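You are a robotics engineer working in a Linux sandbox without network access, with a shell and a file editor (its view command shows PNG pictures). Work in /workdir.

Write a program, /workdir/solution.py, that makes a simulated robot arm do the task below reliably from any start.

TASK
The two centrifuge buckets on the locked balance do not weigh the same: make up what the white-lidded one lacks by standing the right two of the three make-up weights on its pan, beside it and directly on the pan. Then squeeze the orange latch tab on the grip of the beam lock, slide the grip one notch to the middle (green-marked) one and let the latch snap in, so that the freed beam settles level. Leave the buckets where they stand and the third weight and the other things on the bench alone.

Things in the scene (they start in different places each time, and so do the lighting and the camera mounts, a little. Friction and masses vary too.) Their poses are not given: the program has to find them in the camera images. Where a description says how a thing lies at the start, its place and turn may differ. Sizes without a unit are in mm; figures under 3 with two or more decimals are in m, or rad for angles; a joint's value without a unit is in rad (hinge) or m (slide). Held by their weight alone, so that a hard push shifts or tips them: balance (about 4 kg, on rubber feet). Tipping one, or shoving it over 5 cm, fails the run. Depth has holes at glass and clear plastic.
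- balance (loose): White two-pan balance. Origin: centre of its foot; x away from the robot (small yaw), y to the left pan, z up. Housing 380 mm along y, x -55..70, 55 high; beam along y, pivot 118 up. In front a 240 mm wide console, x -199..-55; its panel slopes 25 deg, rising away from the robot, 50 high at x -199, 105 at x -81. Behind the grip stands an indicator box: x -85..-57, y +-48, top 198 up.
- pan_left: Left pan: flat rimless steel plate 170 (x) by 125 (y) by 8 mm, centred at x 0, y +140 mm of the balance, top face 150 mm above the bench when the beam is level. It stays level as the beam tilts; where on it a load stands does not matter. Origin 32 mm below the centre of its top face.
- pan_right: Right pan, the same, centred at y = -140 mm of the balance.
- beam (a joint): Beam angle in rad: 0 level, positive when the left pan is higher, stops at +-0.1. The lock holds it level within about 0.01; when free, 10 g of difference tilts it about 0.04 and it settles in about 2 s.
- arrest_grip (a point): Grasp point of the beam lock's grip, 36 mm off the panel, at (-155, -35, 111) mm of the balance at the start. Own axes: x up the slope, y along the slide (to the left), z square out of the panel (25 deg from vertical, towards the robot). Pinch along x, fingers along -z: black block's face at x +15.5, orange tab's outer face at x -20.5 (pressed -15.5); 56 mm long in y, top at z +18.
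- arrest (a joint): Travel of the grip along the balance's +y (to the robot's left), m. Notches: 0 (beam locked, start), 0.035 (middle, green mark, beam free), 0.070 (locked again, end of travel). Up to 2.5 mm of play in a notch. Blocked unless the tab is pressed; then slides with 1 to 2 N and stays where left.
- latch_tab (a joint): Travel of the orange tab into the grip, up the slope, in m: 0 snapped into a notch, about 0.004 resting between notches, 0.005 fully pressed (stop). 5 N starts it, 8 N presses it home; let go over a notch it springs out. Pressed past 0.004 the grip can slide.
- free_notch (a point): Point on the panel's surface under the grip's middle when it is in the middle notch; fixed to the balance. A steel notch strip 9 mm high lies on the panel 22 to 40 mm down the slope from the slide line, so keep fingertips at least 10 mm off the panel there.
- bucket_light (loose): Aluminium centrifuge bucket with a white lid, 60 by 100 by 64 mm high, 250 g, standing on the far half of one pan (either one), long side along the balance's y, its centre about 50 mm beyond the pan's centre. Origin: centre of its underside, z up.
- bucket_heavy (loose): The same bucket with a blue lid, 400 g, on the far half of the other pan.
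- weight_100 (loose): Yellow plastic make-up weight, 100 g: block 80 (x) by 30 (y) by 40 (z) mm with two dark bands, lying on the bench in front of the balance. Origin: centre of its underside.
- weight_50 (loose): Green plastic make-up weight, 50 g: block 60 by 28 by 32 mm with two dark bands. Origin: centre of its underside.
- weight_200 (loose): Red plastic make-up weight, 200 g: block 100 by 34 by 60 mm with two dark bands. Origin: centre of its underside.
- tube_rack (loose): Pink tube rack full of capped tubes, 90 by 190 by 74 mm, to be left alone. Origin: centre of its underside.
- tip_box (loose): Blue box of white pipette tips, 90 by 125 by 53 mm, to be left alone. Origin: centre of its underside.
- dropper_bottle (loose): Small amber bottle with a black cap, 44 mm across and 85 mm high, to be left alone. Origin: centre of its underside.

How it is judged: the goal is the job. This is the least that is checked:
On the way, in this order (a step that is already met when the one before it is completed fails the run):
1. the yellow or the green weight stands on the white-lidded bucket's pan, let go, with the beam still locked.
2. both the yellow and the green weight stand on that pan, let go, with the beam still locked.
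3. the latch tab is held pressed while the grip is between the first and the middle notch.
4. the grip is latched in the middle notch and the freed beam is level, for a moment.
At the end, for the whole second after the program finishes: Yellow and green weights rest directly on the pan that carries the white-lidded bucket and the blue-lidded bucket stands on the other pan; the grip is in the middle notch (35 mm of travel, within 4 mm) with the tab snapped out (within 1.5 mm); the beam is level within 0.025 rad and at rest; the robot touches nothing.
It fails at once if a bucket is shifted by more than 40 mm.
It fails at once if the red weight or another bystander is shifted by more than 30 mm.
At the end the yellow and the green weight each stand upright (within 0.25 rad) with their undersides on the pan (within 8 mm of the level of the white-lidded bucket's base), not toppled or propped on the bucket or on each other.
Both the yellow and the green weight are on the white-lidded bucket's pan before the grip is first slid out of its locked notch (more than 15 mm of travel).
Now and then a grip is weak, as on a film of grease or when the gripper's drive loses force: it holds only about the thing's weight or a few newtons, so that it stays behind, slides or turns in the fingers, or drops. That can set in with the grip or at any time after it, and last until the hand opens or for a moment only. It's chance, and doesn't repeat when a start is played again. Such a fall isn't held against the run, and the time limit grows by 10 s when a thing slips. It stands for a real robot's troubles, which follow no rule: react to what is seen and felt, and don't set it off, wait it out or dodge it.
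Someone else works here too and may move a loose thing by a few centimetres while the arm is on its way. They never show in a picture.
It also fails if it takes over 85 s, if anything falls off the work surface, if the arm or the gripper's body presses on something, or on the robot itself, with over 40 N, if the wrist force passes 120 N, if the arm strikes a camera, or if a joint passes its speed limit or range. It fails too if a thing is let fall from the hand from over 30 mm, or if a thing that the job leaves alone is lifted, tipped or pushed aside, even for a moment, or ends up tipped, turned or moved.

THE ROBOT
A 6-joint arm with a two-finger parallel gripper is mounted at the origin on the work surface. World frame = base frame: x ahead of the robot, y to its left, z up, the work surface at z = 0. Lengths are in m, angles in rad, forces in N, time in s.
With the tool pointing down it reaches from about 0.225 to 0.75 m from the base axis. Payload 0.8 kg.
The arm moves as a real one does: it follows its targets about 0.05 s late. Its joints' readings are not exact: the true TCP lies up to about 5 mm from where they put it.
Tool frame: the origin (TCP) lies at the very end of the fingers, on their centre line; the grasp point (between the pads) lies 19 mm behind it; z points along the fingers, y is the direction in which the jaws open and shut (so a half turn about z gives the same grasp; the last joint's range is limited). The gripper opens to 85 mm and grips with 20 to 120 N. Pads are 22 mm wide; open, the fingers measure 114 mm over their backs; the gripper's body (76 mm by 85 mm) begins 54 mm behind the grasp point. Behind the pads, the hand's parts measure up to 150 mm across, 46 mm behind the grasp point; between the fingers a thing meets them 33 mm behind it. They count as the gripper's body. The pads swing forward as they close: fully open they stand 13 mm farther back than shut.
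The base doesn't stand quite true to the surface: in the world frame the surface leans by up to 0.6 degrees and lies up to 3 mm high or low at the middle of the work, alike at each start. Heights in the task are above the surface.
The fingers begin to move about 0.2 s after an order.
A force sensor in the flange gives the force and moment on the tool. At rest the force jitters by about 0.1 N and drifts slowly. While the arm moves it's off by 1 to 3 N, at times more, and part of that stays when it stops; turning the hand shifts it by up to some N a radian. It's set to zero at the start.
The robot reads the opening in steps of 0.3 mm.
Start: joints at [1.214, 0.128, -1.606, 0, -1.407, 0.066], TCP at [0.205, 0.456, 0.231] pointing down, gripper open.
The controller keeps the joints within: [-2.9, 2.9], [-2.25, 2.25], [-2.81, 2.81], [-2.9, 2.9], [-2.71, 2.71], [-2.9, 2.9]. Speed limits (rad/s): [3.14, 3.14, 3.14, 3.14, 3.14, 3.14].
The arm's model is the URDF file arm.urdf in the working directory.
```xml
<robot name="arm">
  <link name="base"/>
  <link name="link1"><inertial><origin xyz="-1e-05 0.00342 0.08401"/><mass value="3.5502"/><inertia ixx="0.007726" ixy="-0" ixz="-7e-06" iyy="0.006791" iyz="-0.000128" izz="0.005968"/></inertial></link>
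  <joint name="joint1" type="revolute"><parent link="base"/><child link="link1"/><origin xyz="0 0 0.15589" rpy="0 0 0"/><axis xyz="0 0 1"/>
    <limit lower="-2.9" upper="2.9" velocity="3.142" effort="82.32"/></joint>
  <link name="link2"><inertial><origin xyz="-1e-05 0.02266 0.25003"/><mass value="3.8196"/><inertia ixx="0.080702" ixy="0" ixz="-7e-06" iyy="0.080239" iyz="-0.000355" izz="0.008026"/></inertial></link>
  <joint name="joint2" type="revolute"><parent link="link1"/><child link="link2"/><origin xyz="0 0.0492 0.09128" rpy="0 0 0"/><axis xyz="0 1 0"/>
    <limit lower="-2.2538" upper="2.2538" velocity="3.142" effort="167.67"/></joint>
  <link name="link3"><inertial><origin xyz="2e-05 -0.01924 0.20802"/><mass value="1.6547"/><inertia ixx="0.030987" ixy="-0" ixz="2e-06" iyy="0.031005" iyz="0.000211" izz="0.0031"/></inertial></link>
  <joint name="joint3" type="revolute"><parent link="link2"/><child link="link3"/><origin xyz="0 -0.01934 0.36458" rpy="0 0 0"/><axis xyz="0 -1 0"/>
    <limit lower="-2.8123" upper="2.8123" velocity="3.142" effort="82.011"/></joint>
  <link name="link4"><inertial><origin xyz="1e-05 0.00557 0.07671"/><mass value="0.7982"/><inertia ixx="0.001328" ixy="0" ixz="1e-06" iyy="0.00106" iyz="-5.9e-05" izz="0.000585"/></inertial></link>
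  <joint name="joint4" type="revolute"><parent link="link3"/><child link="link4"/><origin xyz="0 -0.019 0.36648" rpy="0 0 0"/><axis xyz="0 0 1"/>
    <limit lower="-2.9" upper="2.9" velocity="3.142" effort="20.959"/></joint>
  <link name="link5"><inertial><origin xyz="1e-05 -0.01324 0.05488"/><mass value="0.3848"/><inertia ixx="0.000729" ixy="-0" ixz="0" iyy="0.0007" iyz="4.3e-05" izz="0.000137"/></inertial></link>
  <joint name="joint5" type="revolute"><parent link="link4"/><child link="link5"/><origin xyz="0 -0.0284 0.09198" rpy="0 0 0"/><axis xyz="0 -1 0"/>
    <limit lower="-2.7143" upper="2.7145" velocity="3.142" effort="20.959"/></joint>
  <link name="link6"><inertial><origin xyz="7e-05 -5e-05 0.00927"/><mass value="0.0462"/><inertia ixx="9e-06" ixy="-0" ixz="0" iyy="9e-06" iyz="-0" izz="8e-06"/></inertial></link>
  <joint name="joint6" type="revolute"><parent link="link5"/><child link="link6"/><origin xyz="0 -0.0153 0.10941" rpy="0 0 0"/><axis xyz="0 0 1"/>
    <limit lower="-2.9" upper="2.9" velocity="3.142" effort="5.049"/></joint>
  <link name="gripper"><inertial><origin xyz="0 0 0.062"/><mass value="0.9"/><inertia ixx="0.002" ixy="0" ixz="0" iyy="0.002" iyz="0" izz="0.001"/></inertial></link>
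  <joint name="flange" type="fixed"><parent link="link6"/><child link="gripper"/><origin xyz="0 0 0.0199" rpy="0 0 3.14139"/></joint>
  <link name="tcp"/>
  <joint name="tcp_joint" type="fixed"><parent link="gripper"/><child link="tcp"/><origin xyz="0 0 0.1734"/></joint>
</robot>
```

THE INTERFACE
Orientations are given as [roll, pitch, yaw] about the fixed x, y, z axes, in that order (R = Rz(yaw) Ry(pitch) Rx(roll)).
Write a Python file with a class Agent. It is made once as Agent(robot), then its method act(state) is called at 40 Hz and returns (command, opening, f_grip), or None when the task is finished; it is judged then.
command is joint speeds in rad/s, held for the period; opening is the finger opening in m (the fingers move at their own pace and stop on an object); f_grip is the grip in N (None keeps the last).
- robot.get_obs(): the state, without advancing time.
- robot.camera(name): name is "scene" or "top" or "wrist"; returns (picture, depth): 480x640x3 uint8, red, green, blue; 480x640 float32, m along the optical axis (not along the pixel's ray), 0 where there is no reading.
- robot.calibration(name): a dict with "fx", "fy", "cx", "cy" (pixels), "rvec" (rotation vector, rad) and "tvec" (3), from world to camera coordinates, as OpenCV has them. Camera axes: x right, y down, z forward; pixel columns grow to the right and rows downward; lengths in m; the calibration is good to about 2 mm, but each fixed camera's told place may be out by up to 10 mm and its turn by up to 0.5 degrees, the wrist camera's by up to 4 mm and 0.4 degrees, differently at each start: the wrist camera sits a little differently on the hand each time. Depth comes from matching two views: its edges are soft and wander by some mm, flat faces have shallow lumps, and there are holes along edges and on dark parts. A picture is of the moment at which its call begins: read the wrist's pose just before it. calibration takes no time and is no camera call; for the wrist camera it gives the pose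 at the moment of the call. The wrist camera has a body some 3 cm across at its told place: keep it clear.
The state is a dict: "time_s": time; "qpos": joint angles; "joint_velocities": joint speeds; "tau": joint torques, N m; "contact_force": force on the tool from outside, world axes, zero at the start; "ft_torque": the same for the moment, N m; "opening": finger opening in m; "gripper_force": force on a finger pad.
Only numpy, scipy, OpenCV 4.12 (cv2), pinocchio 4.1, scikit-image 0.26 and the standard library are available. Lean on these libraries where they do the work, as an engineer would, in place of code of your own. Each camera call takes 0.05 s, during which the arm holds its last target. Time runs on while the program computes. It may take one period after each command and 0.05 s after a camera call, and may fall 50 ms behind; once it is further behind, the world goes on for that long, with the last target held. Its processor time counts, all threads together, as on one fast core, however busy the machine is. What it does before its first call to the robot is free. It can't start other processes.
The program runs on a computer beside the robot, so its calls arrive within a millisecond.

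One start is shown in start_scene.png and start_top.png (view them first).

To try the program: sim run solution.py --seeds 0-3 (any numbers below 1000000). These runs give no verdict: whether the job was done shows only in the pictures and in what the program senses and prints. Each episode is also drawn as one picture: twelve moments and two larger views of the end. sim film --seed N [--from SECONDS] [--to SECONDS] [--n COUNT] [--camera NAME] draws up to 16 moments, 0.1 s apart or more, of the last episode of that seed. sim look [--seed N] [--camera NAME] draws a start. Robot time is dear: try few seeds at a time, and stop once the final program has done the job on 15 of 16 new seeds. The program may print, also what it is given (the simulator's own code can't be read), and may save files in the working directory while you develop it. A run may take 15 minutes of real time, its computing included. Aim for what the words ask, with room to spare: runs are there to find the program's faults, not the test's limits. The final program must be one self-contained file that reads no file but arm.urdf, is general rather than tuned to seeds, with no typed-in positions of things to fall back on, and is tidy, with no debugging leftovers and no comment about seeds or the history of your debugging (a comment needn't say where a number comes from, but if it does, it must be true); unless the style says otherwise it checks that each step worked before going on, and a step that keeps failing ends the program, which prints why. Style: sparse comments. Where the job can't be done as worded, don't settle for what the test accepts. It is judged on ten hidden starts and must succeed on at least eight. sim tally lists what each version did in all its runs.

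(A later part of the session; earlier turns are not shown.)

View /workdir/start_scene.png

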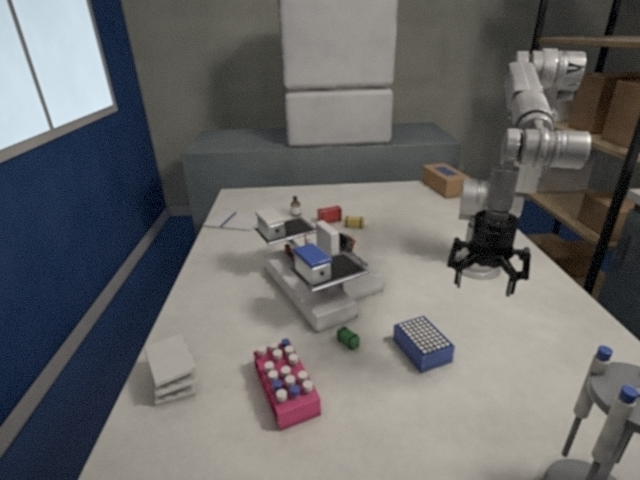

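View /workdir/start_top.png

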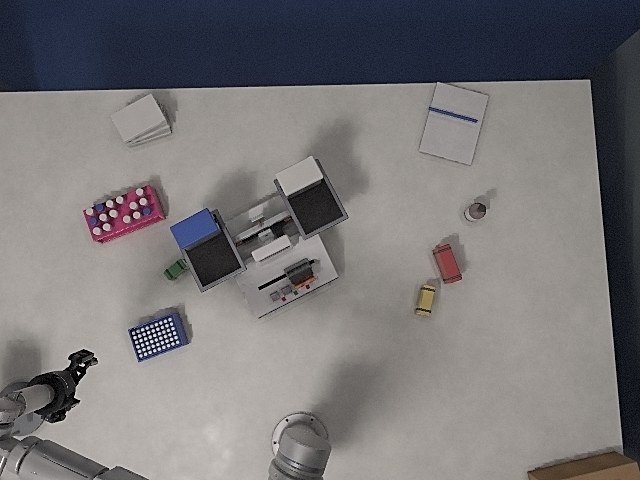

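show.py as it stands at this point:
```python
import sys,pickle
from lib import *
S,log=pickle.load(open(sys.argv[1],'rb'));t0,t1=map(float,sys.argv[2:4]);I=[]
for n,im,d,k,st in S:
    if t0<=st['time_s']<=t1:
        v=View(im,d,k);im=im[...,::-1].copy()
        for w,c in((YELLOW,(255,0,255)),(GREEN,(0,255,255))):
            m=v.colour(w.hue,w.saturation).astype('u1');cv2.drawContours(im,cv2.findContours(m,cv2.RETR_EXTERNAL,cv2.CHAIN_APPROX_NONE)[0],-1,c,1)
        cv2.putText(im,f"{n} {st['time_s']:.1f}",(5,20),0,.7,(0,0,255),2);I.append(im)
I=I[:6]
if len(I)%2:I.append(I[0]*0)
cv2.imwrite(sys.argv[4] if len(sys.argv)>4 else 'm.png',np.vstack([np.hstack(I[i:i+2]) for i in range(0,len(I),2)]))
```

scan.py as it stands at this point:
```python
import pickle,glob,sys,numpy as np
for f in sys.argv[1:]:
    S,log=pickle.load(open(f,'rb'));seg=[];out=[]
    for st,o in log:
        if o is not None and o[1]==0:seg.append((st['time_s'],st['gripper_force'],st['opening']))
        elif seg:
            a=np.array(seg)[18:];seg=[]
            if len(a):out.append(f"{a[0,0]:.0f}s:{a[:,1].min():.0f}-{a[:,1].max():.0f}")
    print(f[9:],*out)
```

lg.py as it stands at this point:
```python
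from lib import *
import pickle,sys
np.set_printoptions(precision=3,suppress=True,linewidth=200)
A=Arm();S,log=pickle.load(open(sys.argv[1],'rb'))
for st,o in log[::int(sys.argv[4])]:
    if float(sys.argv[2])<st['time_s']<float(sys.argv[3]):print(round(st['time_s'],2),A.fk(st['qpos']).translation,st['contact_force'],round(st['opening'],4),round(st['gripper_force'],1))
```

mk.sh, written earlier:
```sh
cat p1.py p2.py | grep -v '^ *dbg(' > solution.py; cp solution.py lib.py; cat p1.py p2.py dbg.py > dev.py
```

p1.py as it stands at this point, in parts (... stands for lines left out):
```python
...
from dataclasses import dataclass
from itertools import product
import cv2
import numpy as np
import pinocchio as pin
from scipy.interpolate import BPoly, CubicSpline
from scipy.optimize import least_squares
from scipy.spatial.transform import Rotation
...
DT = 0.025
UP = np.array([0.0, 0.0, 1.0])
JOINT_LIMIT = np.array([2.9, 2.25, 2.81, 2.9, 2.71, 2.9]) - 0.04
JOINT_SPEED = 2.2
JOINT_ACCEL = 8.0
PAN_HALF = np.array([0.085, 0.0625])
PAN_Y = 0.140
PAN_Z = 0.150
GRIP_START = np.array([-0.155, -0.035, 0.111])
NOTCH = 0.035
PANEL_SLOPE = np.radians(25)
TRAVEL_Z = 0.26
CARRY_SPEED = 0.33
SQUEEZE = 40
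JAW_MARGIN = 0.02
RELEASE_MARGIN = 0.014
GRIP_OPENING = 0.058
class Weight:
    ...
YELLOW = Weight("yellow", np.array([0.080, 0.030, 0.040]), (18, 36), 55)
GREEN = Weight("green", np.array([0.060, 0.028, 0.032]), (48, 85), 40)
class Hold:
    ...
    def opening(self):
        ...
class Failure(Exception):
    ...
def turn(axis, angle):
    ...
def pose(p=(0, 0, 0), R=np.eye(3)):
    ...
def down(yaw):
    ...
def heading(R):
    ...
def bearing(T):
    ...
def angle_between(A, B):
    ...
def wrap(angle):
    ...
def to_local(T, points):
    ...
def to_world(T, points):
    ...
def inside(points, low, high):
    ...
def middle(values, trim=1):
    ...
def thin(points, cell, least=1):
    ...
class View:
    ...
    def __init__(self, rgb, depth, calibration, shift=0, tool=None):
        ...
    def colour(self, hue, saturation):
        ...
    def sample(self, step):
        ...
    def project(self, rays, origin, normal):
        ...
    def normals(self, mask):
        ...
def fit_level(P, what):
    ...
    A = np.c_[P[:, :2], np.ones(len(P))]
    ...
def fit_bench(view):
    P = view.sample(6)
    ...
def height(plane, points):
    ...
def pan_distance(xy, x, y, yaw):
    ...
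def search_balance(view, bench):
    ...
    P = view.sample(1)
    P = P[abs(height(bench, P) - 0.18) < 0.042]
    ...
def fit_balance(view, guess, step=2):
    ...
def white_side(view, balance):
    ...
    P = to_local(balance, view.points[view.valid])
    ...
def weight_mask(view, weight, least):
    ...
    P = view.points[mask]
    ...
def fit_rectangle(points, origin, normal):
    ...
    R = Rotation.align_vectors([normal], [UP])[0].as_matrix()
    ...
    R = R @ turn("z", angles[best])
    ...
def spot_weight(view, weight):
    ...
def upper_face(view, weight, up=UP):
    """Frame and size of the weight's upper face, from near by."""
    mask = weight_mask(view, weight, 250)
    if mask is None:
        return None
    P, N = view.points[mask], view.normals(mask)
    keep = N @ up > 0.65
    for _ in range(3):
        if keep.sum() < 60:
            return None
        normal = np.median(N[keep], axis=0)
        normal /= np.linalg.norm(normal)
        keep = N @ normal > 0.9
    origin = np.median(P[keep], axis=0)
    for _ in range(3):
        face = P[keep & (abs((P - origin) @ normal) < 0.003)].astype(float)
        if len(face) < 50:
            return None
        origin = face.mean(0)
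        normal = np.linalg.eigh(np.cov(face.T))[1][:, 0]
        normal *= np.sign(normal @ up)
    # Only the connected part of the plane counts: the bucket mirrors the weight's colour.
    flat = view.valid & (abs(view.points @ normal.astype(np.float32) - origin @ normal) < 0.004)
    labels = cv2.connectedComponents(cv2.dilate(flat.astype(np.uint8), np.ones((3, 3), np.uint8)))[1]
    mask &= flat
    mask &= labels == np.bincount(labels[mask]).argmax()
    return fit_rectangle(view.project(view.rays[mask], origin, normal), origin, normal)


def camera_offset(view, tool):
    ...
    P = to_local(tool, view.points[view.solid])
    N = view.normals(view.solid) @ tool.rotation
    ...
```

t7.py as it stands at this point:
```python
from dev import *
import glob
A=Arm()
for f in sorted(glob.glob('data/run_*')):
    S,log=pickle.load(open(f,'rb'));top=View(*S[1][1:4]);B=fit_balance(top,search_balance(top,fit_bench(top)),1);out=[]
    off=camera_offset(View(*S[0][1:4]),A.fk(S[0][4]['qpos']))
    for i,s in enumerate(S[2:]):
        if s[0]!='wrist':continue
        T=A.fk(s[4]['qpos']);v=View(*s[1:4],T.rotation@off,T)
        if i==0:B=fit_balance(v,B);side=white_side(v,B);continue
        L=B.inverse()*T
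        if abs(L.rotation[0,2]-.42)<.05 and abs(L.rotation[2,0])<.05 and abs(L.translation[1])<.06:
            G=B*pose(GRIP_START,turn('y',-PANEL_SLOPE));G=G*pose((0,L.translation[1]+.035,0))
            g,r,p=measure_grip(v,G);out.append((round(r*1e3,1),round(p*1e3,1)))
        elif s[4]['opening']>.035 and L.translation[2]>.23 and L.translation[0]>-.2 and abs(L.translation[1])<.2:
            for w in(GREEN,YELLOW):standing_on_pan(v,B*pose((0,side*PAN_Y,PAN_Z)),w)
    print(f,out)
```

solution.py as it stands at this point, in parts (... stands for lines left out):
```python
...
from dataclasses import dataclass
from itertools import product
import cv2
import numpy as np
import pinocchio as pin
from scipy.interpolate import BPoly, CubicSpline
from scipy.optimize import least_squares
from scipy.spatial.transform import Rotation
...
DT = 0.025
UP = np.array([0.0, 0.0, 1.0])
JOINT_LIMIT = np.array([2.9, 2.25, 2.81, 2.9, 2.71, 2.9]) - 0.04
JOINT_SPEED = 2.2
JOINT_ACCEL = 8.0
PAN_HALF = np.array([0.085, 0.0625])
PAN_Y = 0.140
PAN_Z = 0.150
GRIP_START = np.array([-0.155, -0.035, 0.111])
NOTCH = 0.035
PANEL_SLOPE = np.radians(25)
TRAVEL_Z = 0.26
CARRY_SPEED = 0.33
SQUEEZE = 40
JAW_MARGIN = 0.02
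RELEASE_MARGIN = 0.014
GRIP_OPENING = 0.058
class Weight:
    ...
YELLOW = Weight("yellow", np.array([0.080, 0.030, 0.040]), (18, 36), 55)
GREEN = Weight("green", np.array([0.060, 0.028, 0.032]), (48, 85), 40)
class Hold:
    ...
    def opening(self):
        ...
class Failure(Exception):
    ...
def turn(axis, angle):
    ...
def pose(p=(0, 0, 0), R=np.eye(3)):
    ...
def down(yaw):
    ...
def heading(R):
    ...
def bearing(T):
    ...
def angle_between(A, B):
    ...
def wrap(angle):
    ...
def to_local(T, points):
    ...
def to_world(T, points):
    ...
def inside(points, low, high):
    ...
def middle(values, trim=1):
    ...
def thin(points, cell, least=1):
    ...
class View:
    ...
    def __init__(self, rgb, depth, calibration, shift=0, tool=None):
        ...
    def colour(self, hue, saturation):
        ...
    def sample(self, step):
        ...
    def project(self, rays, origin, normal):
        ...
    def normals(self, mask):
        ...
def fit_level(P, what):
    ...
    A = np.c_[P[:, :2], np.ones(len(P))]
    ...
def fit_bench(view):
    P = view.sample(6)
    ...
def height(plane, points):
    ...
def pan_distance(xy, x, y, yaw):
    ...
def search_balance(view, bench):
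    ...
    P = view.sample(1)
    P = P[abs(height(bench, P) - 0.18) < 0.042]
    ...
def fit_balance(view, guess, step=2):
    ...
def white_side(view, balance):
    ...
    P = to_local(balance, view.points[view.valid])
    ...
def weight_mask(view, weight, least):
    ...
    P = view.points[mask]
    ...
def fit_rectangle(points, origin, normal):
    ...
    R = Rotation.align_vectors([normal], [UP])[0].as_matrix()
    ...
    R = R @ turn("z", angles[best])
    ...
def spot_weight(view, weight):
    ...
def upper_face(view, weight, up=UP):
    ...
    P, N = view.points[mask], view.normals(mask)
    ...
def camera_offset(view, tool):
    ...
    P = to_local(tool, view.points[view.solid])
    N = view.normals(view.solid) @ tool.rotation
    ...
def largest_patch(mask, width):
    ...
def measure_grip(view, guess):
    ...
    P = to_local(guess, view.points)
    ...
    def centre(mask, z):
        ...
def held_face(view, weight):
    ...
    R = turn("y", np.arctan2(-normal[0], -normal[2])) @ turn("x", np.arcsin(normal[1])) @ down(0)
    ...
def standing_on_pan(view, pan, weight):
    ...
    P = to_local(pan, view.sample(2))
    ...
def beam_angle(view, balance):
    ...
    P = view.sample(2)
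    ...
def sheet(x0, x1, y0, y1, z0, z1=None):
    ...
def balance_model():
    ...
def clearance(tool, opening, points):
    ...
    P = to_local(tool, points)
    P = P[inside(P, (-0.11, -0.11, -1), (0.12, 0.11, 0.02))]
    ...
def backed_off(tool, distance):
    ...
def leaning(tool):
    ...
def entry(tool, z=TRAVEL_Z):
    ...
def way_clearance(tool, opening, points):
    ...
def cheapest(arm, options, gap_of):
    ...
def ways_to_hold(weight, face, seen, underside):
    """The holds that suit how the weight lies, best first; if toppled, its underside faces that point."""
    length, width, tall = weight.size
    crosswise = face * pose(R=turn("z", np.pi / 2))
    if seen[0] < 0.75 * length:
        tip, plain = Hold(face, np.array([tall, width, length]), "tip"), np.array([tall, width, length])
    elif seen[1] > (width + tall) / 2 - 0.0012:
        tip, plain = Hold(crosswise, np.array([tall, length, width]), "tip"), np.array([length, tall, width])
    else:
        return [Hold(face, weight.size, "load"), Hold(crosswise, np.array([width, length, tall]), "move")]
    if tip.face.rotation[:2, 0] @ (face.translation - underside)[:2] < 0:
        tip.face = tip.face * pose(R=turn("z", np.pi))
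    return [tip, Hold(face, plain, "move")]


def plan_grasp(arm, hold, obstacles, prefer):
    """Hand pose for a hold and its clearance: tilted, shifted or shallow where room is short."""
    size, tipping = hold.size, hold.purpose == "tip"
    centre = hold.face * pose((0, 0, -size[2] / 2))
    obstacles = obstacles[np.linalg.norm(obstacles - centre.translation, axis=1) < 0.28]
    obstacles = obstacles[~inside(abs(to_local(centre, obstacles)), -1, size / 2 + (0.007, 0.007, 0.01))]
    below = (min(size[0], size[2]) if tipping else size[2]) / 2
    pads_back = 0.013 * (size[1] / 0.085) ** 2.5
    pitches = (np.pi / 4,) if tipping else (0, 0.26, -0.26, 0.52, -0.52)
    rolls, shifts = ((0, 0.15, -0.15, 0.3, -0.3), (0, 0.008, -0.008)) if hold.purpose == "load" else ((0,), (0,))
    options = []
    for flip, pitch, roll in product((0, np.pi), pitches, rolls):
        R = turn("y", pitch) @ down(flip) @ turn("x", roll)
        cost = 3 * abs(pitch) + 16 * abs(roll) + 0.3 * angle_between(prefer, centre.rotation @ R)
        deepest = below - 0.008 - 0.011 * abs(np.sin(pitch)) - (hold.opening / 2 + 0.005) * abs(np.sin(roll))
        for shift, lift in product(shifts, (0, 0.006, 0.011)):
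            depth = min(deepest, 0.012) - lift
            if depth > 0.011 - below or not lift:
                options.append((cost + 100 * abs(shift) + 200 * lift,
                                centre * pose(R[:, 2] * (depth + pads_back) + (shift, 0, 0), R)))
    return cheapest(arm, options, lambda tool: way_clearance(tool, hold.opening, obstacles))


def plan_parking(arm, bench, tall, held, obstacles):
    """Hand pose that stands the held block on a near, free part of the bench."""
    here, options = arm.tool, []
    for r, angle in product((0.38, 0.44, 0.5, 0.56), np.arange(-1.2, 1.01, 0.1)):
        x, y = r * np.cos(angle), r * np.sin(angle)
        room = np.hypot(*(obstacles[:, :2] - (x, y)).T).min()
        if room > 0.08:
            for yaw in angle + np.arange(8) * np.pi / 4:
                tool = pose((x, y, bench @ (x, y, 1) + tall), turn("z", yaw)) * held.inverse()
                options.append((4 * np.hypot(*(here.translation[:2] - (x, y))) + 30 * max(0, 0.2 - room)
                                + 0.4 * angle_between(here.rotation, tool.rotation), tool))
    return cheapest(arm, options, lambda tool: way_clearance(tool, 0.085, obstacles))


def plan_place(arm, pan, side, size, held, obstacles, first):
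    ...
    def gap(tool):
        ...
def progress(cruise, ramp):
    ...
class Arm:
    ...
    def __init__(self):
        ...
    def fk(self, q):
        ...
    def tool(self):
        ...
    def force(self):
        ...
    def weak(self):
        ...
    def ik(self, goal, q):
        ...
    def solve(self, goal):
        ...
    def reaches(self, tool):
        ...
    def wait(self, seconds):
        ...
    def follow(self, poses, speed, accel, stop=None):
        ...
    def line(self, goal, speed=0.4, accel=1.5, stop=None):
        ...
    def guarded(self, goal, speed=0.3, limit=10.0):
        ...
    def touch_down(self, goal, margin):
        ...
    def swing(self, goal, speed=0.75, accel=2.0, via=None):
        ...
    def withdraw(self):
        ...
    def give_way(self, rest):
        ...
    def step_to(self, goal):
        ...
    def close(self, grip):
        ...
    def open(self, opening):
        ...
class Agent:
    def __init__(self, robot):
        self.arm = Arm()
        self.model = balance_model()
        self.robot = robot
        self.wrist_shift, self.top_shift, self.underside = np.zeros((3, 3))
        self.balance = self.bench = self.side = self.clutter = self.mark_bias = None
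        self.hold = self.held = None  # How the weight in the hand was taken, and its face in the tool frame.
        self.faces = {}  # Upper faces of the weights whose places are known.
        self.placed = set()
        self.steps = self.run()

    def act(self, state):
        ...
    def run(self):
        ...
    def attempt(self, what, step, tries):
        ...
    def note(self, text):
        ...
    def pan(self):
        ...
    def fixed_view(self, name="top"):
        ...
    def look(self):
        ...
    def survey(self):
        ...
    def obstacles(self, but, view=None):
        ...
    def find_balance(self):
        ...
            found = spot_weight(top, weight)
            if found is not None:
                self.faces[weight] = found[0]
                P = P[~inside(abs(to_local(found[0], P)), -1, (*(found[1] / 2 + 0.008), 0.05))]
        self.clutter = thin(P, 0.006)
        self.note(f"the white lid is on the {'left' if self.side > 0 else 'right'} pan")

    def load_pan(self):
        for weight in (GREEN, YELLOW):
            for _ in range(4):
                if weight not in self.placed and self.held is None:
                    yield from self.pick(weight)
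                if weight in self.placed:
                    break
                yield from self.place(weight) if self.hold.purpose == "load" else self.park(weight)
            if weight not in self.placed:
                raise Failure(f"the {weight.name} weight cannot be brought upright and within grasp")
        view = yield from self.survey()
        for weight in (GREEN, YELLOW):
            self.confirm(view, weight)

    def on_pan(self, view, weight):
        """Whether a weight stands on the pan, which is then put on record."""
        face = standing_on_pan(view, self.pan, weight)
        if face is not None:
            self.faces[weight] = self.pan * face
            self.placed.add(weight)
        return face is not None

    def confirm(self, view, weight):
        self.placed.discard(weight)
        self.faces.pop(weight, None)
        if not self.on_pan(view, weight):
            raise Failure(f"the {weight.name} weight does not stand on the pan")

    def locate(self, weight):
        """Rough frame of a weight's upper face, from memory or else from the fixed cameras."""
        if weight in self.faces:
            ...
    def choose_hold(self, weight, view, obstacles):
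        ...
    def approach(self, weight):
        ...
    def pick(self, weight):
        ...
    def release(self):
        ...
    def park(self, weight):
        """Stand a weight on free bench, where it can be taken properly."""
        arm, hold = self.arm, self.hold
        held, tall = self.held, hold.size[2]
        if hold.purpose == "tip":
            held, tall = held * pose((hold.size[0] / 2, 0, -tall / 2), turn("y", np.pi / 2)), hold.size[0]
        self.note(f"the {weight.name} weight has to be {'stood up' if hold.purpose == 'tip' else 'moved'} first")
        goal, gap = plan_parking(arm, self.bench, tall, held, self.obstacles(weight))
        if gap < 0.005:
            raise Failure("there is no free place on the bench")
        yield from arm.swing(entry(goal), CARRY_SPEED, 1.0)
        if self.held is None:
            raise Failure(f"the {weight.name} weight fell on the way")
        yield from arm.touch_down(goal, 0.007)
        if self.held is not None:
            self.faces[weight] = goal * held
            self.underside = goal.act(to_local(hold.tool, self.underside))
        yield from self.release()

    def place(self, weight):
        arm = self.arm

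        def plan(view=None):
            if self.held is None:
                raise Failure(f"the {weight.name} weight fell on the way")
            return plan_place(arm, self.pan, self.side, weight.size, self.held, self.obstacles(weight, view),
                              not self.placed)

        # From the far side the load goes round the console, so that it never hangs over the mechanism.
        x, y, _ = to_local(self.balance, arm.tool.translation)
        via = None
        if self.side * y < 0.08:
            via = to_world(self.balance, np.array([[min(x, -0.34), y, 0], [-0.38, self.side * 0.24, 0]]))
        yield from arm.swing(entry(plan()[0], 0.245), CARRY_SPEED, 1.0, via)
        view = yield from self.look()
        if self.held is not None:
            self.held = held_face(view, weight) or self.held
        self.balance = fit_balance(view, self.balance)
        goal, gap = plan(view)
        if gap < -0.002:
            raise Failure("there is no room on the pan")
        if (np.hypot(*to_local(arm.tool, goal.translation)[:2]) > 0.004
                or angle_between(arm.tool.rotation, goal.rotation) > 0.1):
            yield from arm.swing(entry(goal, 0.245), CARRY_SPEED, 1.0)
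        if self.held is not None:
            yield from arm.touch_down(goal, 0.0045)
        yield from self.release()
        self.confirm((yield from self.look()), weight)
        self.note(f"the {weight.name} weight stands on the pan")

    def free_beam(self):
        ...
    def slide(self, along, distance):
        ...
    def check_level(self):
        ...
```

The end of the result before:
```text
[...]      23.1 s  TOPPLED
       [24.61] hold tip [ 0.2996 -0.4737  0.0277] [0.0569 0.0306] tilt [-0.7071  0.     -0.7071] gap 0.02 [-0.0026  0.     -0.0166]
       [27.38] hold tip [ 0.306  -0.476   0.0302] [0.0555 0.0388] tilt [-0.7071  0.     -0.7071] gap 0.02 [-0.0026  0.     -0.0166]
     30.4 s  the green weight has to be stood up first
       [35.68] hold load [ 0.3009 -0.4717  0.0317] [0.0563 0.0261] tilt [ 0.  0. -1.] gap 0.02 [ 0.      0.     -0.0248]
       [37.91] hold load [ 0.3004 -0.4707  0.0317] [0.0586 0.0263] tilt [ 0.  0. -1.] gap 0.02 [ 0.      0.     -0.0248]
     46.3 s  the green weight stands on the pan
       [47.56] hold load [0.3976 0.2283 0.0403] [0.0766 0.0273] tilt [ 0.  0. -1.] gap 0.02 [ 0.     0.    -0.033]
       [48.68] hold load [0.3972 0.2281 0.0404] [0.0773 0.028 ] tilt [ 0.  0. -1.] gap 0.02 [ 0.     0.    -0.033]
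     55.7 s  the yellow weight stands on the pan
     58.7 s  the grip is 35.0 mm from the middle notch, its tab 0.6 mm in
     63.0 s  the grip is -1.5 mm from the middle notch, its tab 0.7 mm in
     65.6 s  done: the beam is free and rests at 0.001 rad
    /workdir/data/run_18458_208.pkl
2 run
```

```bash
cd /workdir; python3 show.py data/run_18474_17.pkl 39 49; cat > t8.py <<'E'
from lib import *
import pickle
np.set_printoptions(precision=4,suppress=True,linewidth=200)
I=[]
for f,t,w in(('data/run_18474_17.pkl',39.54,YELLOW),('data/run_18458_208.pkl',27.38,GREEN)):
    S,log=pickle.load(open(f,'rb'));s=min(S,key=lambda s:abs(s[4]['time_s']-t));v=View(*s[1:4]);F,sz=upper_face(v,w);print(F,sz)
    P=to_local(F,v.points);m=v.valid&(abs(P[...,0])<.02)&(abs(P[...,1])<.06);Q=P[m]
    a=np.full((480,640,3),255,'u1');a[(120-Q[:,2]*6000).astype(int).clip(0,479),(320+Q[:,1]*6000).astype(int).clip(0,639)]=np.where(v.colour(w.hue,w.saturation)[m][:,None],(0,0,255),(255,0,0));I.append(np.hstack([a,s[1][...,::-1]]))
cv2.imwrite('m.png',np.vstack(I))
E
python3 t8.py
```

View /workdir/m.png

```text
  R =
   0.342012   -0.939677  0.00592881
   0.939692    0.342022 0.000612785
 -0.0026036  0.00536168    0.999982
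  p =  0.175154 -0.345457 0.0352543
 [0.0748 0.0458]
  R =
   0.207905   -0.978139 -0.00434486
   0.978144    0.207916 -0.00245703
 0.00330668 -0.00373907    0.999988
  p =  0.305084 -0.473318  0.031742
 [0.0555 0.0388]
```

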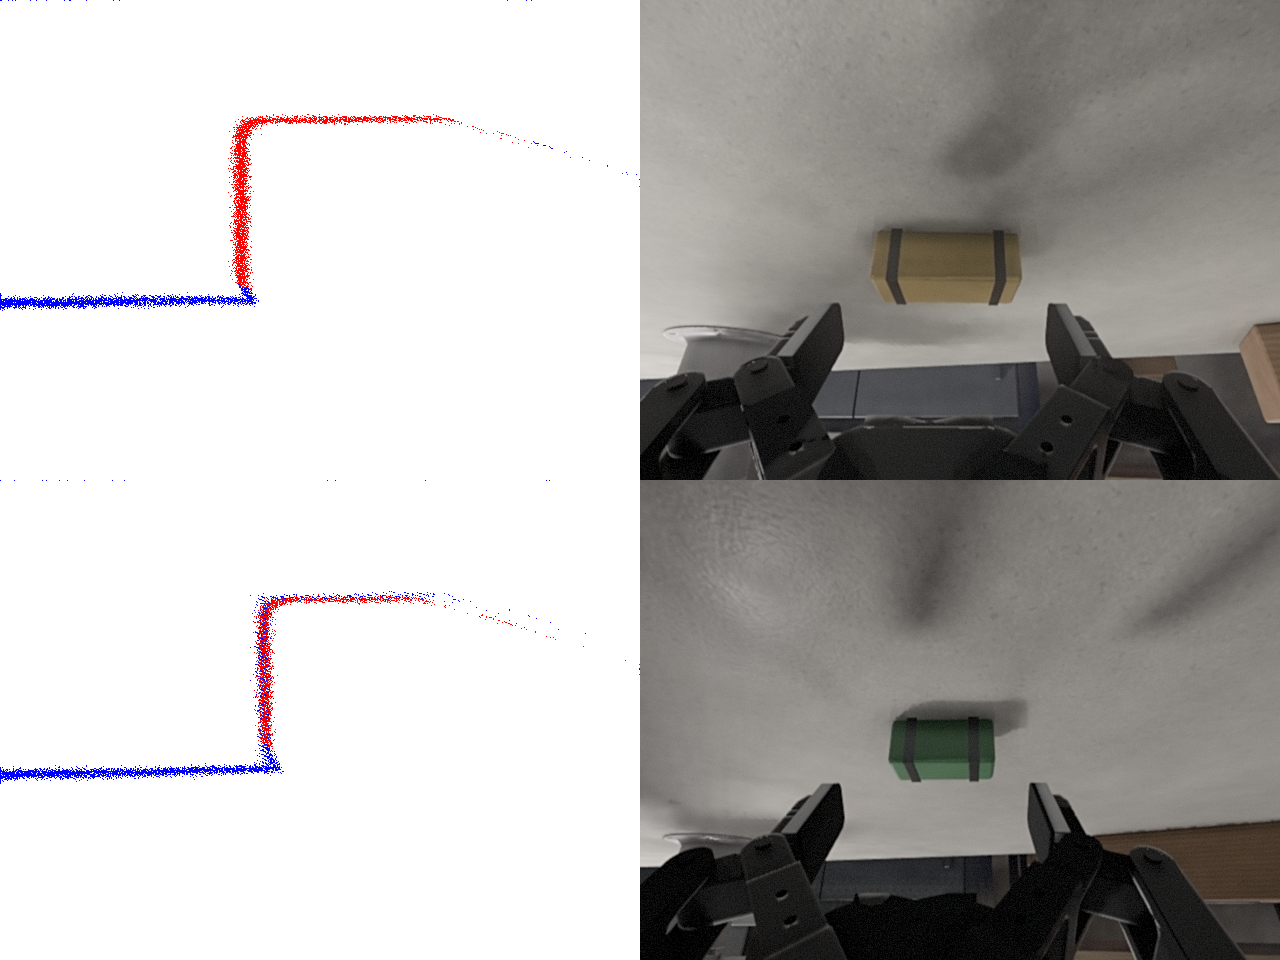

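```bash
cd /workdir; python3 - <<'E'
def rep(a,b):
    global s
    assert a in s,a
    s=s.replace(a,b)
s=open('p1.py').read()
rep("""    return fit_rectangle(view.project(view.rays[mask], origin, normal), origin, normal)
""","""    # Depth smears the far edges outwards and the rays do the same to the near ones.
    both = np.stack([view.points[mask], view.project(view.rays[mask], origin, normal)])
    inner = np.linalg.norm(both - origin, axis=2).argmin(0)
    return fit_rectangle(both[inner, np.arange(len(inner))], origin, normal)
""")
open('p1.py','w').write(s)
s=open('p2.py').read()
i=s.index("    length, width, tall = weight.size");j=s.index("def plan_grasp")
s=s[:i]+'''    length, width, tall = weight.size
    on_end, on_side = seen[0] < 0.75 * length, seen[1] > (width + tall) / 2 - 0.0016
    size = weight.size[[2, 1, 0] if on_end else [0, 2, 1] if on_side else [0, 1, 2]]
    across, lengthwise = (face, size), (face * pose(R=turn("z", np.pi / 2)), size[[1, 0, 2]])
    if not (on_end or on_side):
        return [Hold(*across, "load"), Hold(*lengthwise, "move")]
    tip = Hold(*(across if on_end else lengthwise), "tip")
    if tip.face.rotation[:2, 0] @ (face.translation - underside)[:2] < 0:
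        tip.face = tip.face * pose(R=turn("z", np.pi))
    return [tip, Hold(*across, "move"), Hold(*lengthwise, "move")]


'''+s[j:]
rep("np.arange(-1.2, 1.01, 0.1)","np.arange(-1, 1.01, 0.1)")
open('p2.py','w').write(s)
E
sh mk.sh; python3 t8.py | grep '^ \['; cat > t9.py <<'E'
from lib import *
import pickle,glob
A=Arm();R={GREEN:[],YELLOW:[]}
for f in sorted(glob.glob('data/run_*')):
    S,log=pickle.load(open(f,'rb'))
    for s in S[3:]:
        T=A.fk(s[4]['qpos'])
        if s[0]!='wrist' or s[4]['gripper_force']>0:continue
        v=View(*s[1:4])
        for w in R:
            r=upper_face(v,w)
            if r and np.hypot(*to_local(T,r[0].translation)[:2])<.03 and r[0].translation[2]<.1:R[w].append(r[1][1]*1e3)
for w in R:print(w.name,np.sort(R[w]).round(1))
E
python3 t9.py
```

```text
 [0.0754 0.0368]
 [0.0565 0.0298]
green [24.4 24.5 24.5 25.1 25.4 25.5 25.5 25.5 25.5 25.6 25.7 25.7 25.7 25.7
 25.8 25.8 25.8 25.8 25.9 25.9 25.9 26.  26.  26.  26.  26.1 26.1 26.1
 26.2 26.2 26.2 26.2 26.2 26.3 26.3 26.3 26.3 26.3 26.3 26.3 26.4 26.4
 26.4 26.4 26.4 26.5 26.5 26.5 26.5 26.5 26.5 26.5 26.6 26.6 26.7 26.7
 26.8 26.9 27.2 29.8 30.7]
yellow [26.1 26.8 27.  27.2 27.2 27.2 27.2 27.3 27.3 27.5 27.6 27.6 27.6 27.7
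 27.7 27.7 27.9 27.9 27.9 28.  28.  28.  28.1 28.1 28.1 28.1 28.1 28.1
 28.1 28.1 28.2 28.2 28.2 28.2 28.2 28.2 28.2 28.3 28.3 28.3 28.3 28.3
 28.3 28.3 28.3 28.4 28.4 28.4 28.4 28.5 28.5 28.5 28.6 28.6 28.6 28.7
 28.7 28.7 28.8 28.8 28.9 29.2 30.1 30.1 30.1 30.4 31.  36.8 36.8 37.2
 37.9 38.1 38.3]
```

```bash
cd /workdir; python3 - <<'E'
def rep(a,b):
    global s
    assert a in s,a
    s=s.replace(a,b)
s=open('p2.py').read()
rep('''best first; if toppled, its underside faces that point."""''','''best first; underside is None if it cannot have toppled."""''')
rep('''    on_end, on_side = seen[0] < 0.75 * length, seen[1] > (width + tall) / 2 - 0.0016
''','''    on_end = underside is not None and seen[0] < 0.75 * length
    on_side = underside is not None and seen[1] > (width + tall) / 2 - 0.0016
''')
rep("""        self.wrist_shift, self.top_shift, self.underside = np.zeros((3, 3))
""","""        self.wrist_shift, self.top_shift = np.zeros((2, 3))
        self.underside = None  # After a mishap: a point that the weight's underside faces if it has toppled.
""")
i=s.index("    def load_pan(");j=s.index("    def on_pan(")
s=s[:i]+'''    def load_pan(self):
        try:
            for weight in (GREEN, YELLOW):
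                if weight not in self.placed:
                    yield from self.load(weight)
                    self.underside = None
            view = yield from self.survey()
            for weight in (GREEN, YELLOW):
                self.confirm(view, weight)
        except Failure:
            if self.underside is None:
                self.underside = self.arm.tool.translation
            raise

    def load(self, weight):
        for _ in range(4):
            if self.held is None:
                yield from self.pick(weight)
            if weight not in self.placed:
                yield from self.place(weight) if self.hold.purpose == "load" else self.park(weight)
            if weight in self.placed:
                self.note(f"the {weight.name} weight stands on the pan")
                return
        raise Failure(f"the {weight.name} weight cannot be brought upright and within grasp")

'''+s[j:]
rep("""        self.confirm((yield from self.look()), weight)
        self.note(f"the {weight.name} weight stands on the pan")
""","""        self.confirm((yield from self.look()), weight)
""")
rep("""            self.underside = goal.act(to_local(hold.tool, self.underside))
""","""            if self.underside is not None:
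                self.underside = goal.act(to_local(hold.tool, self.underside))
""")
open('p2.py','w').write(s)
E
sh mk.sh; sim run dev.py --seeds 100-107 > o.txt; grep -v '^   *\[\|drawn\|printed\|white lid\|35.0 mm' o.txt | cut -c1-200; python3 scan.py $(grep -o 'data/run.*pkl' o.txt); grep -o 'gap [-0-9.]*' o.txt | sort | uniq -c | head -5; grep touch o.txt
```

```text
seed 100: ran (33.27 s, 0.42 s of it while the program computed)
  peaks (forces smoothed over 0.04 s; joint_speed as a share of its limit): {'wrist_N': 8.24, 'joint_speed': 0.68}
     11.6 s  the green weight stands on the pan
     22.1 s  the yellow weight stands on the pan
     29.4 s  the grip is -1.5 mm from the middle notch, its tab 0.3 mm in
     31.9 s  done: the beam is free and rests at -0.001 rad
    /workdir/data/run_18634_445.pkl
seed 101: ran (33.55 s, 0.47 s of it while the program computed)
  peaks (forces smoothed over 0.04 s; joint_speed as a share of its limit): {'wrist_N': 10.26, 'joint_speed': 0.68}
     13.4 s  the green weight stands on the pan
     22.0 s  the yellow weight stands on the pan
     29.5 s  the grip is -1.2 mm from the middle notch, its tab 0.5 mm in
     32.2 s  done: the beam is free and rests at 0.001 rad
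    /workdir/data/run_18628_901.pkl
seed 102: ran (34.92 s, 0.57 s of it while the program computed)
  peaks (forces smoothed over 0.04 s; joint_speed as a share of its limit): {'wrist_N': 8.16, 'joint_speed': 0.68}; upsets: ['weight_100 was moved 26 mm at 3.9 s']
     13.0 s  the green weight stands on the pan
     23.7 s  the yellow weight stands on the pan
     31.0 s  the grip is -1.3 mm from the middle notch, its tab 0.5 mm in
     33.5 s  done: the beam is free and rests at 0.001 rad
    /workdir/data/run_18627_264.pkl
seed 103: ran (38.4 s, 0.6 s of it while the program computed)
  peaks (forces smoothed over 0.04 s; joint_speed as a share of its limit): {'wrist_N': 8.7, 'joint_speed': 0.67}; upsets: ['weight_100 was moved 18 mm at 18.1 s']
      7.2 s  loading the pan: the grip on the green weight gave
     16.4 s  the green weight stands on the pan
     27.4 s  the yellow weight stands on the pan
     34.6 s  the grip is -1.7 mm from the middle notch, its tab 0.5 mm in
     37.0 s  done: the beam is free and rests at -0.001 rad
    /workdir/data/run_18636_64.pkl
seed 104: ran (32.12 s, 0.42 s of it while the program computed)
  peaks (forces smoothed over 0.04 s; joint_speed as a share of its limit): {'wrist_N': 9.73, 'joint_speed': 0.68}
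     12.4 s  the green weight stands on the pan
     21.6 s  the yellow weight stands on the pan
     28.4 s  the grip is -1.0 mm from the middle notch, its tab 0.4 mm in
     30.8 s  done: the beam is free and rests at -0.001 rad
    /workdir/data/run_18688_382.pkl
seed 105: ran (35.31 s, 0.46 s of it while the program computed)
  peaks (forces smoothed over 0.04 s; joint_speed as a share of its limit): {'wrist_N': 9.66, 'joint_speed': 0.68}; upsets: ['weight_100 was moved 29 mm at 14.6 s']
     12.3 s  the green weight stands on the pan
     24.1 s  the yellow weight stands on the pan
     31.3 s  the grip is -0.5 mm from the middle notch, its tab 0.5 mm in
     33.9 s  done: the beam is free and rests at 0.001 rad
    /workdir/data/run_18690_843.pkl
seed 106: ran (5.19 s, 1.12 s of it while the program computed)
  peaks (forces smoothed over 0.04 s; joint_speed as a share of its limit): {'wrist_N': 1.92, 'joint_speed': 0.46}
      2.4 s  finding the balance: the lids cannot be told apart
      3.1 s  finding the balance: the lids cannot be told apart
      3.8 s  finding the balance: the lids cannot be told apart
    Giving up: finding the balance failed 3 times, last because the lids cannot be told apart
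    /workdir/data/run_18652_781.pkl
seed 107: ran (38.31 s, 0.46 s of it while the program computed)
  peaks (forces smoothed over 0.04 s; joint_speed as a share of its limit): {'wrist_N': 27.0, 'joint_speed': 0.68}
     12.8 s  the green weight stands on the pan
     18.2 s  loading the pan: the grip on the yellow weight gave
     27.4 s  the yellow weight stands on the pan
     34.6 s  the grip is -1.4 mm from the middle notch, its tab 0.5 mm in
     37.0 s  done: the beam is free and rests at 0.001 rad
    /workdir/data/run_18714_450.pkl
8 run
18634_445.pkl 6s:40-40 15s:40-41 26s:31-33
18628_901.pkl 7s:38-39 17s:41-41 27s:30-32
18627_264.pkl 6s:40-41 17s:40-40 28s:31-34
18636_64.pkl 6s:8-42 11s:42-42 21s:40-40 32s:32-33
18688_382.pkl 6s:42-43 16s:38-38 26s:31-33
18690_843.pkl 6s:41-41 17s:41-41 28s:32-34
18652_781.pkl
18714_450.pkl 6s:40-40 16s:8-102 22s:40-40 32s:32-34
      1 gap 0.01
      1 gap 0.0101
      1 gap 0.0104
      1 gap 0.0108
      1 gap 0.0113
       [10.53] touch [-0.      0.     -0.0013] [-3.2692  1.4648  3.6157]
       [21.07] touch [-0.      0.     -0.0013] [-3.305   1.4546  4.2069]
       [12.45] touch [-0.     -0.     -0.0013] [3.5527 0.3388 2.9102]
       [21.00] touch [-0.     -0.     -0.0009] [2.8317 0.0461 3.1451]
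       [11.98] touch [-0.     -0.     -0.0016] [0.2888 0.4963 2.8865]
       [22.70] touch [-0.     -0.     -0.0016] [0.0592 0.7781 2.6896]
       [15.35] touch [-0.      0.     -0.0013] [-2.3062 -1.9127  2.6951]
       [26.43] touch [-0.      0.     -0.0013] [-2.3697 -1.5613  3.7817]
       [11.43] touch [-0.      0.     -0.0013] [-2.2002 -1.1071  3.2247]
       [20.55] touch [-0.     0.    -0.002] [-1.3556 -1.7204  2.7936]
       [11.32] touch [-0.    -0.    -0.002] [ 2.4317 -2.1174  3.3708]
       [23.05] touch [-0.     -0.     -0.0016] [ 2.7083 -2.7877  2.8408]
       [11.71] touch [-0.     -0.     -0.0016] [-3.8746  0.7186  3.2092]
       [26.38] touch [-0.     -0.     -0.0016] [-3.289   0.5916  3.0216]
```

```bash
cd /workdir; python3 show.py data/run_18652_781.pkl 0 2.45; python3 lg.py data/run_18714_450.pkl 16.2 18.4 2; python3 lg.py data/run_18636_64.pkl 6 7.3 2; python3 - <<'E'
from lib import *
import pickle,glob
for f in sorted(glob.glob('data/run_*')):
    S,log=pickle.load(open(f,'rb'));top=View(*S[1][1:4]);B=fit_balance(top,search_balance(top,fit_bench(top)),1);v=View(*S[2][1:4]);o=[]
    for w in(top,v):
        B=fit_balance(w,B);P=to_local(B,w.points)
        for side in(1,-1):
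            m=w.valid&inside(P,(-0.02, side * PAN_Y - 0.07, 0.2), (0.11, side * PAN_Y + 0.07, 0.23));o.append(np.median(w.hsv[m],0).astype(int).tolist())
    print(f[9:],o)
E
```

View /workdir/m.png

```text
16.21 [0.416 0.161 0.006] [-4.042  0.015 -2.085] 0.0297 39.9
16.26 [0.416 0.161 0.007] [-3.672  0.167 -1.409] 0.0297 39.8
16.31 [0.416 0.161 0.007] [-3.763  0.364 -1.262] 0.0297 39.8
16.36 [0.416 0.161 0.007] [-3.918  0.479 -1.01 ] 0.0297 39.8
16.41 [0.416 0.161 0.007] [-3.564  0.401 -1.399] 0.0297 39.8
16.46 [0.415 0.161 0.009] [-3.46   0.193 -2.074] 0.0297 39.8
16.51 [0.415 0.161 0.012] [-3.399  1.547 -1.626] 0.0297 39.8
16.56 [0.415 0.161 0.018] [-2.767  0.785 -1.202] 0.0297 39.8
16.61 [0.416 0.161 0.023] [-3.472  0.843 -0.68 ] 0.0297 39.8
16.66 [0.417 0.162 0.027] [-3.751  0.393  0.454] 0.0297 39.8
16.71 [0.417 0.162 0.028] [-3.623  0.81  -0.392] 0.0297 39.8
16.76 [0.417 0.162 0.028] [-3.926  0.46  -1.278] 0.0297 39.9
16.86 [0.417 0.162 0.028] [-3.465  0.337 -1.125] 0.0297 39.9
16.91 [0.417 0.162 0.028] [-3.161  0.581 -1.228] 0.0297 39.9
16.96 [0.416 0.161 0.028] [-3.221  0.545 -1.642] 0.0297 39.9
17.01 [0.415 0.161 0.029] [-3.19   1.026 -2.457] 0.0297 39.9
17.06 [0.414 0.161 0.032] [-3.646  0.964 -1.442] 0.0297 39.9
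17.11 [0.414 0.16  0.038] [-4.251  0.475 -1.241] 0.03 12.1
17.16 [0.414 0.16  0.047] [-4.722 -0.604 -0.318] 0.03 8.4
17.21 [0.416 0.161 0.055] [-4.309  0.325  2.284] 0.0287 101.1
17.26 [0.417 0.162 0.055] [-3.875  0.398  0.155] 0.0287 101.2
17.31 [0.418 0.162 0.052] [-3.29   0.47   0.819] 0.0287 101.2
17.36 [0.418 0.162 0.045] [-2.439  0.614 -0.266] 0.0287 101.2
17.41 [0.417 0.162 0.037] [-3.3    0.625 -0.054] 0.0287 101.2
17.46 [0.416 0.161 0.029] [-3.078  0.363 -1.42 ] 0.0287 101.2
17.51 [0.415 0.161 0.023] [-3.952 -0.305 -1.92 ] 0.0287 101.2
17.56 [0.415 0.161 0.02 ] [-3.527  0.352 -1.476] 0.0287 101.2
17.61 [0.415 0.161 0.02 ] [-3.554  0.207 -0.188] 0.0287 101.2
17.66 [0.415 0.161 0.02 ] [-3.683  0.221  0.026] 0.0287 101.2
17.71 [0.416 0.161 0.019] [-3.493  0.786  0.008] 0.0287 101.2
17.76 [0.417 0.162 0.017] [-3.219  0.266 -0.819] 0.0287 101.2
17.81 [0.417 0.162 0.014] [-3.752 -0.011 -1.309] 0.0287 101.2
17.86 [0.417 0.161 0.012] [-4.1   -2.101 16.029] 0.0287 104.1
17.91 [0.417 0.162 0.012] [-9.761 -0.099 31.   ] 0.0287 106.4
17.96 [0.417 0.162 0.012] [-7.855 -0.393 23.139] 0.0287 105.0
18.01 [0.417 0.162 0.012] [-8.024 -0.78  23.221] 0.0287 105.0
18.06 [0.417 0.162 0.012] [-8.048 -0.566 23.12 ] 0.0287 105.0
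18.11 [0.418 0.162 0.011] [-2.525  1.108  0.457] 0.0346 0.0
18.16 [0.417 0.162 0.01 ] [-3.281  0.781 -0.143] 0.0417 0.0
18.21 [0.417 0.161 0.009] [-3.489  0.337 -0.381] 0.0489 0.0
18.26 [0.416 0.161 0.009] [-3.257  0.221  0.003] 0.0499 0.0
18.31 [0.416 0.161 0.009] [-3.378  0.714 -0.335] 0.0499 0.0
18.36 [0.415 0.161 0.011] [-3.506  0.78  -1.383] 0.0499 0.0
6.05 [ 0.372 -0.435  0.008] [-2.123 -2.487  0.697] 0.0274 42.0
6.1 [ 0.372 -0.434  0.008] [-2.164 -2.083 -0.165] 0.0274 42.0
6.15 [ 0.372 -0.434  0.008] [-2.605 -1.976 -0.324] 0.0274 42.0
6.2 [ 0.372 -0.434  0.008] [-2.517 -2.053 -0.622] 0.0274 42.0
6.25 [ 0.371 -0.434  0.008] [-2.362 -1.928 -1.01 ] 0.0274 30.3
6.3 [ 0.371 -0.434  0.011] [-2.621 -1.944 -1.779] 0.0277 10.4
6.35 [ 0.371 -0.434  0.015] [-2.219 -1.301 -0.387] 0.0277 8.5
6.4 [ 0.372 -0.435  0.018] [-1.981 -2.149 -0.885] 0.0277 8.2
6.45 [ 0.372 -0.435  0.021] [-1.844 -1.649 -0.77 ] 0.0277 8.2
6.5 [ 0.372 -0.435  0.023] [-2.236 -1.827 -0.295] 0.0277 8.1
6.55 [ 0.372 -0.435  0.024] [-2.474 -1.971 -0.534] 0.0277 8.1
6.6 [ 0.372 -0.435  0.023] [-2.955 -2.448 -0.542] 0.0277 8.1
6.65 [ 0.373 -0.436  0.02 ] [-2.009 -2.17  -0.06 ] 0.0277 8.1
6.7 [ 0.373 -0.435  0.017] [-2.267 -2.732 -0.175] 0.0277 8.1
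6.75 [ 0.372 -0.435  0.014] [-2.715 -2.79  -0.147] 0.0277 8.1
6.8 [ 0.372 -0.435  0.011] [-2.631 -2.165  0.027] 0.0277 8.1
6.85 [ 0.372 -0.435  0.009] [-2.573 -2.088 -0.257] 0.0277 8.1
6.9 [ 0.372 -0.434  0.007] [-2.123 -2.062 -0.964] 0.0277 8.1
6.95 [ 0.372 -0.434  0.007] [-2.385 -2.222  0.327] 0.0277 8.1
7.0 [ 0.372 -0.434  0.007] [-2.163 -2.28   0.254] 0.0277 8.1
7.05 [ 0.372 -0.434  0.007] [-2.284 -1.9    0.209] 0.0277 8.1
7.1 [ 0.372 -0.434  0.007] [-2.221 -1.927  0.091] 0.0339 0.0
7.15 [ 0.372 -0.434  0.007] [-2.108 -1.902  0.226] 0.0411 0.0
7.2 [ 0.372 -0.434  0.007] [-2.159 -2.097  0.087] 0.0473 0.0
7.25 [ 0.372 -0.434  0.007] [-1.961 -2.022 -0.061] 0.0479 0.0
17152_180.pkl [[83, 7, 154], [112, 141, 130], [83, 6, 177], [112, 123, 172]]
17176_529.pkl [[0, 0, 142], [113, 149, 101], [15, 1, 196], [113, 138, 147]]
17193_109.pkl [[100, 4, 174], [113, 140, 129], [90, 2, 205], [113, 138, 160]]
17413_949.pkl [[113, 146, 113], [110, 4, 134], [113, 135, 154], [120, 3, 151]]
17414_934.pkl [[114, 129, 111], [30, 2, 137], [113, 133, 149], [30, 1, 181]]
17415_710.pkl [[100, 4, 175], [113, 140, 129], [90, 3, 203], [113, 138, 157]]
17442_803.pkl [[83, 6, 154], [111, 141, 129], [83, 6, 177], [112, 122, 172]]
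17543_431.pkl [[83, 6, 154], [112, 141, 130], [83, 6, 177], [112, 122, 172]]
17609_36.pkl [[113, 143, 134], [126, 10, 154], [113, 114, 157], [126, 7, 162]]
17610_665.pkl [[120, 6, 169], [113, 142, 139], [128, 5, 203], [113, 140, 171]]
17611_836.pkl [[113, 7, 143], [112, 150, 117], [108, 7, 188], [112, 139, 143]]
17612_136.pkl [[113, 146, 95], [0, 0, 131], [113, 130, 134], [15, 1, 176]]
17661_724.pkl [[113, 141, 147], [90, 3, 164], [113, 149, 128], [60, 1, 176]]
17697_976.pkl [[150, 3, 149], [113, 143, 128], [150, 3, 179], [113, 129, 162]]
18076_36.pkl [[113, 129, 111], [30, 2, 137], [113, 133, 149], [30, 1, 181]]
18078_545.pkl [[113, 146, 113], [110, 4, 134], [113, 136, 154], [120, 3, 151]]
18092_678.pkl [[120, 6, 169], [113, 142, 139], [128, 5, 203], [113, 140, 171]]
18338_828.pkl [[120, 6, 169], [113, 142, 139], [128, 5, 203], [113, 140, 171]]
18343_820.pkl [[113, 143, 134], [125, 10, 154], [113, 114, 157], [126, 7, 163]]
18370_912.pkl [[113, 146, 96], [30, 2, 131], [113, 130, 134], [15, 1, 176]]
18458_208.pkl [[113, 7, 144], [112, 151, 117], [108, 7, 188], [112, 139, 144]]
18474_17.pkl [[113, 144, 134], [125, 10, 154], [113, 114, 157], [126, 7, 163]]
18627_264.pkl [[90, 2, 142], [113, 126, 127], [90, 1, 185], [113, 96, 179]]
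18628_901.pkl [[111, 11, 160], [113, 143, 148], [114, 9, 152], [113, 138, 169]]
18634_445.pkl [[113, 128, 149], [108, 8, 156], [112, 133, 165], [108, 7, 159]]
18636_64.pkl [[113, 142, 135], [144, 8, 164], [113, 124, 162], [156, 6, 163]]
18652_781.pkl [[113, 138, 146], [120, 6, 159], [114, 75, 199], [120, 5, 194]]
18688_382.pkl [[112, 136, 128], [0, 0, 152], [112, 141, 154], [0, 0, 183]]
18690_843.pkl [[30, 3, 154], [113, 131, 120], [36, 5, 190], [112, 135, 164]]
18714_450.pkl [[140, 5, 148], [113, 137, 125], [140, 5, 161], [113, 135, 162]]
```

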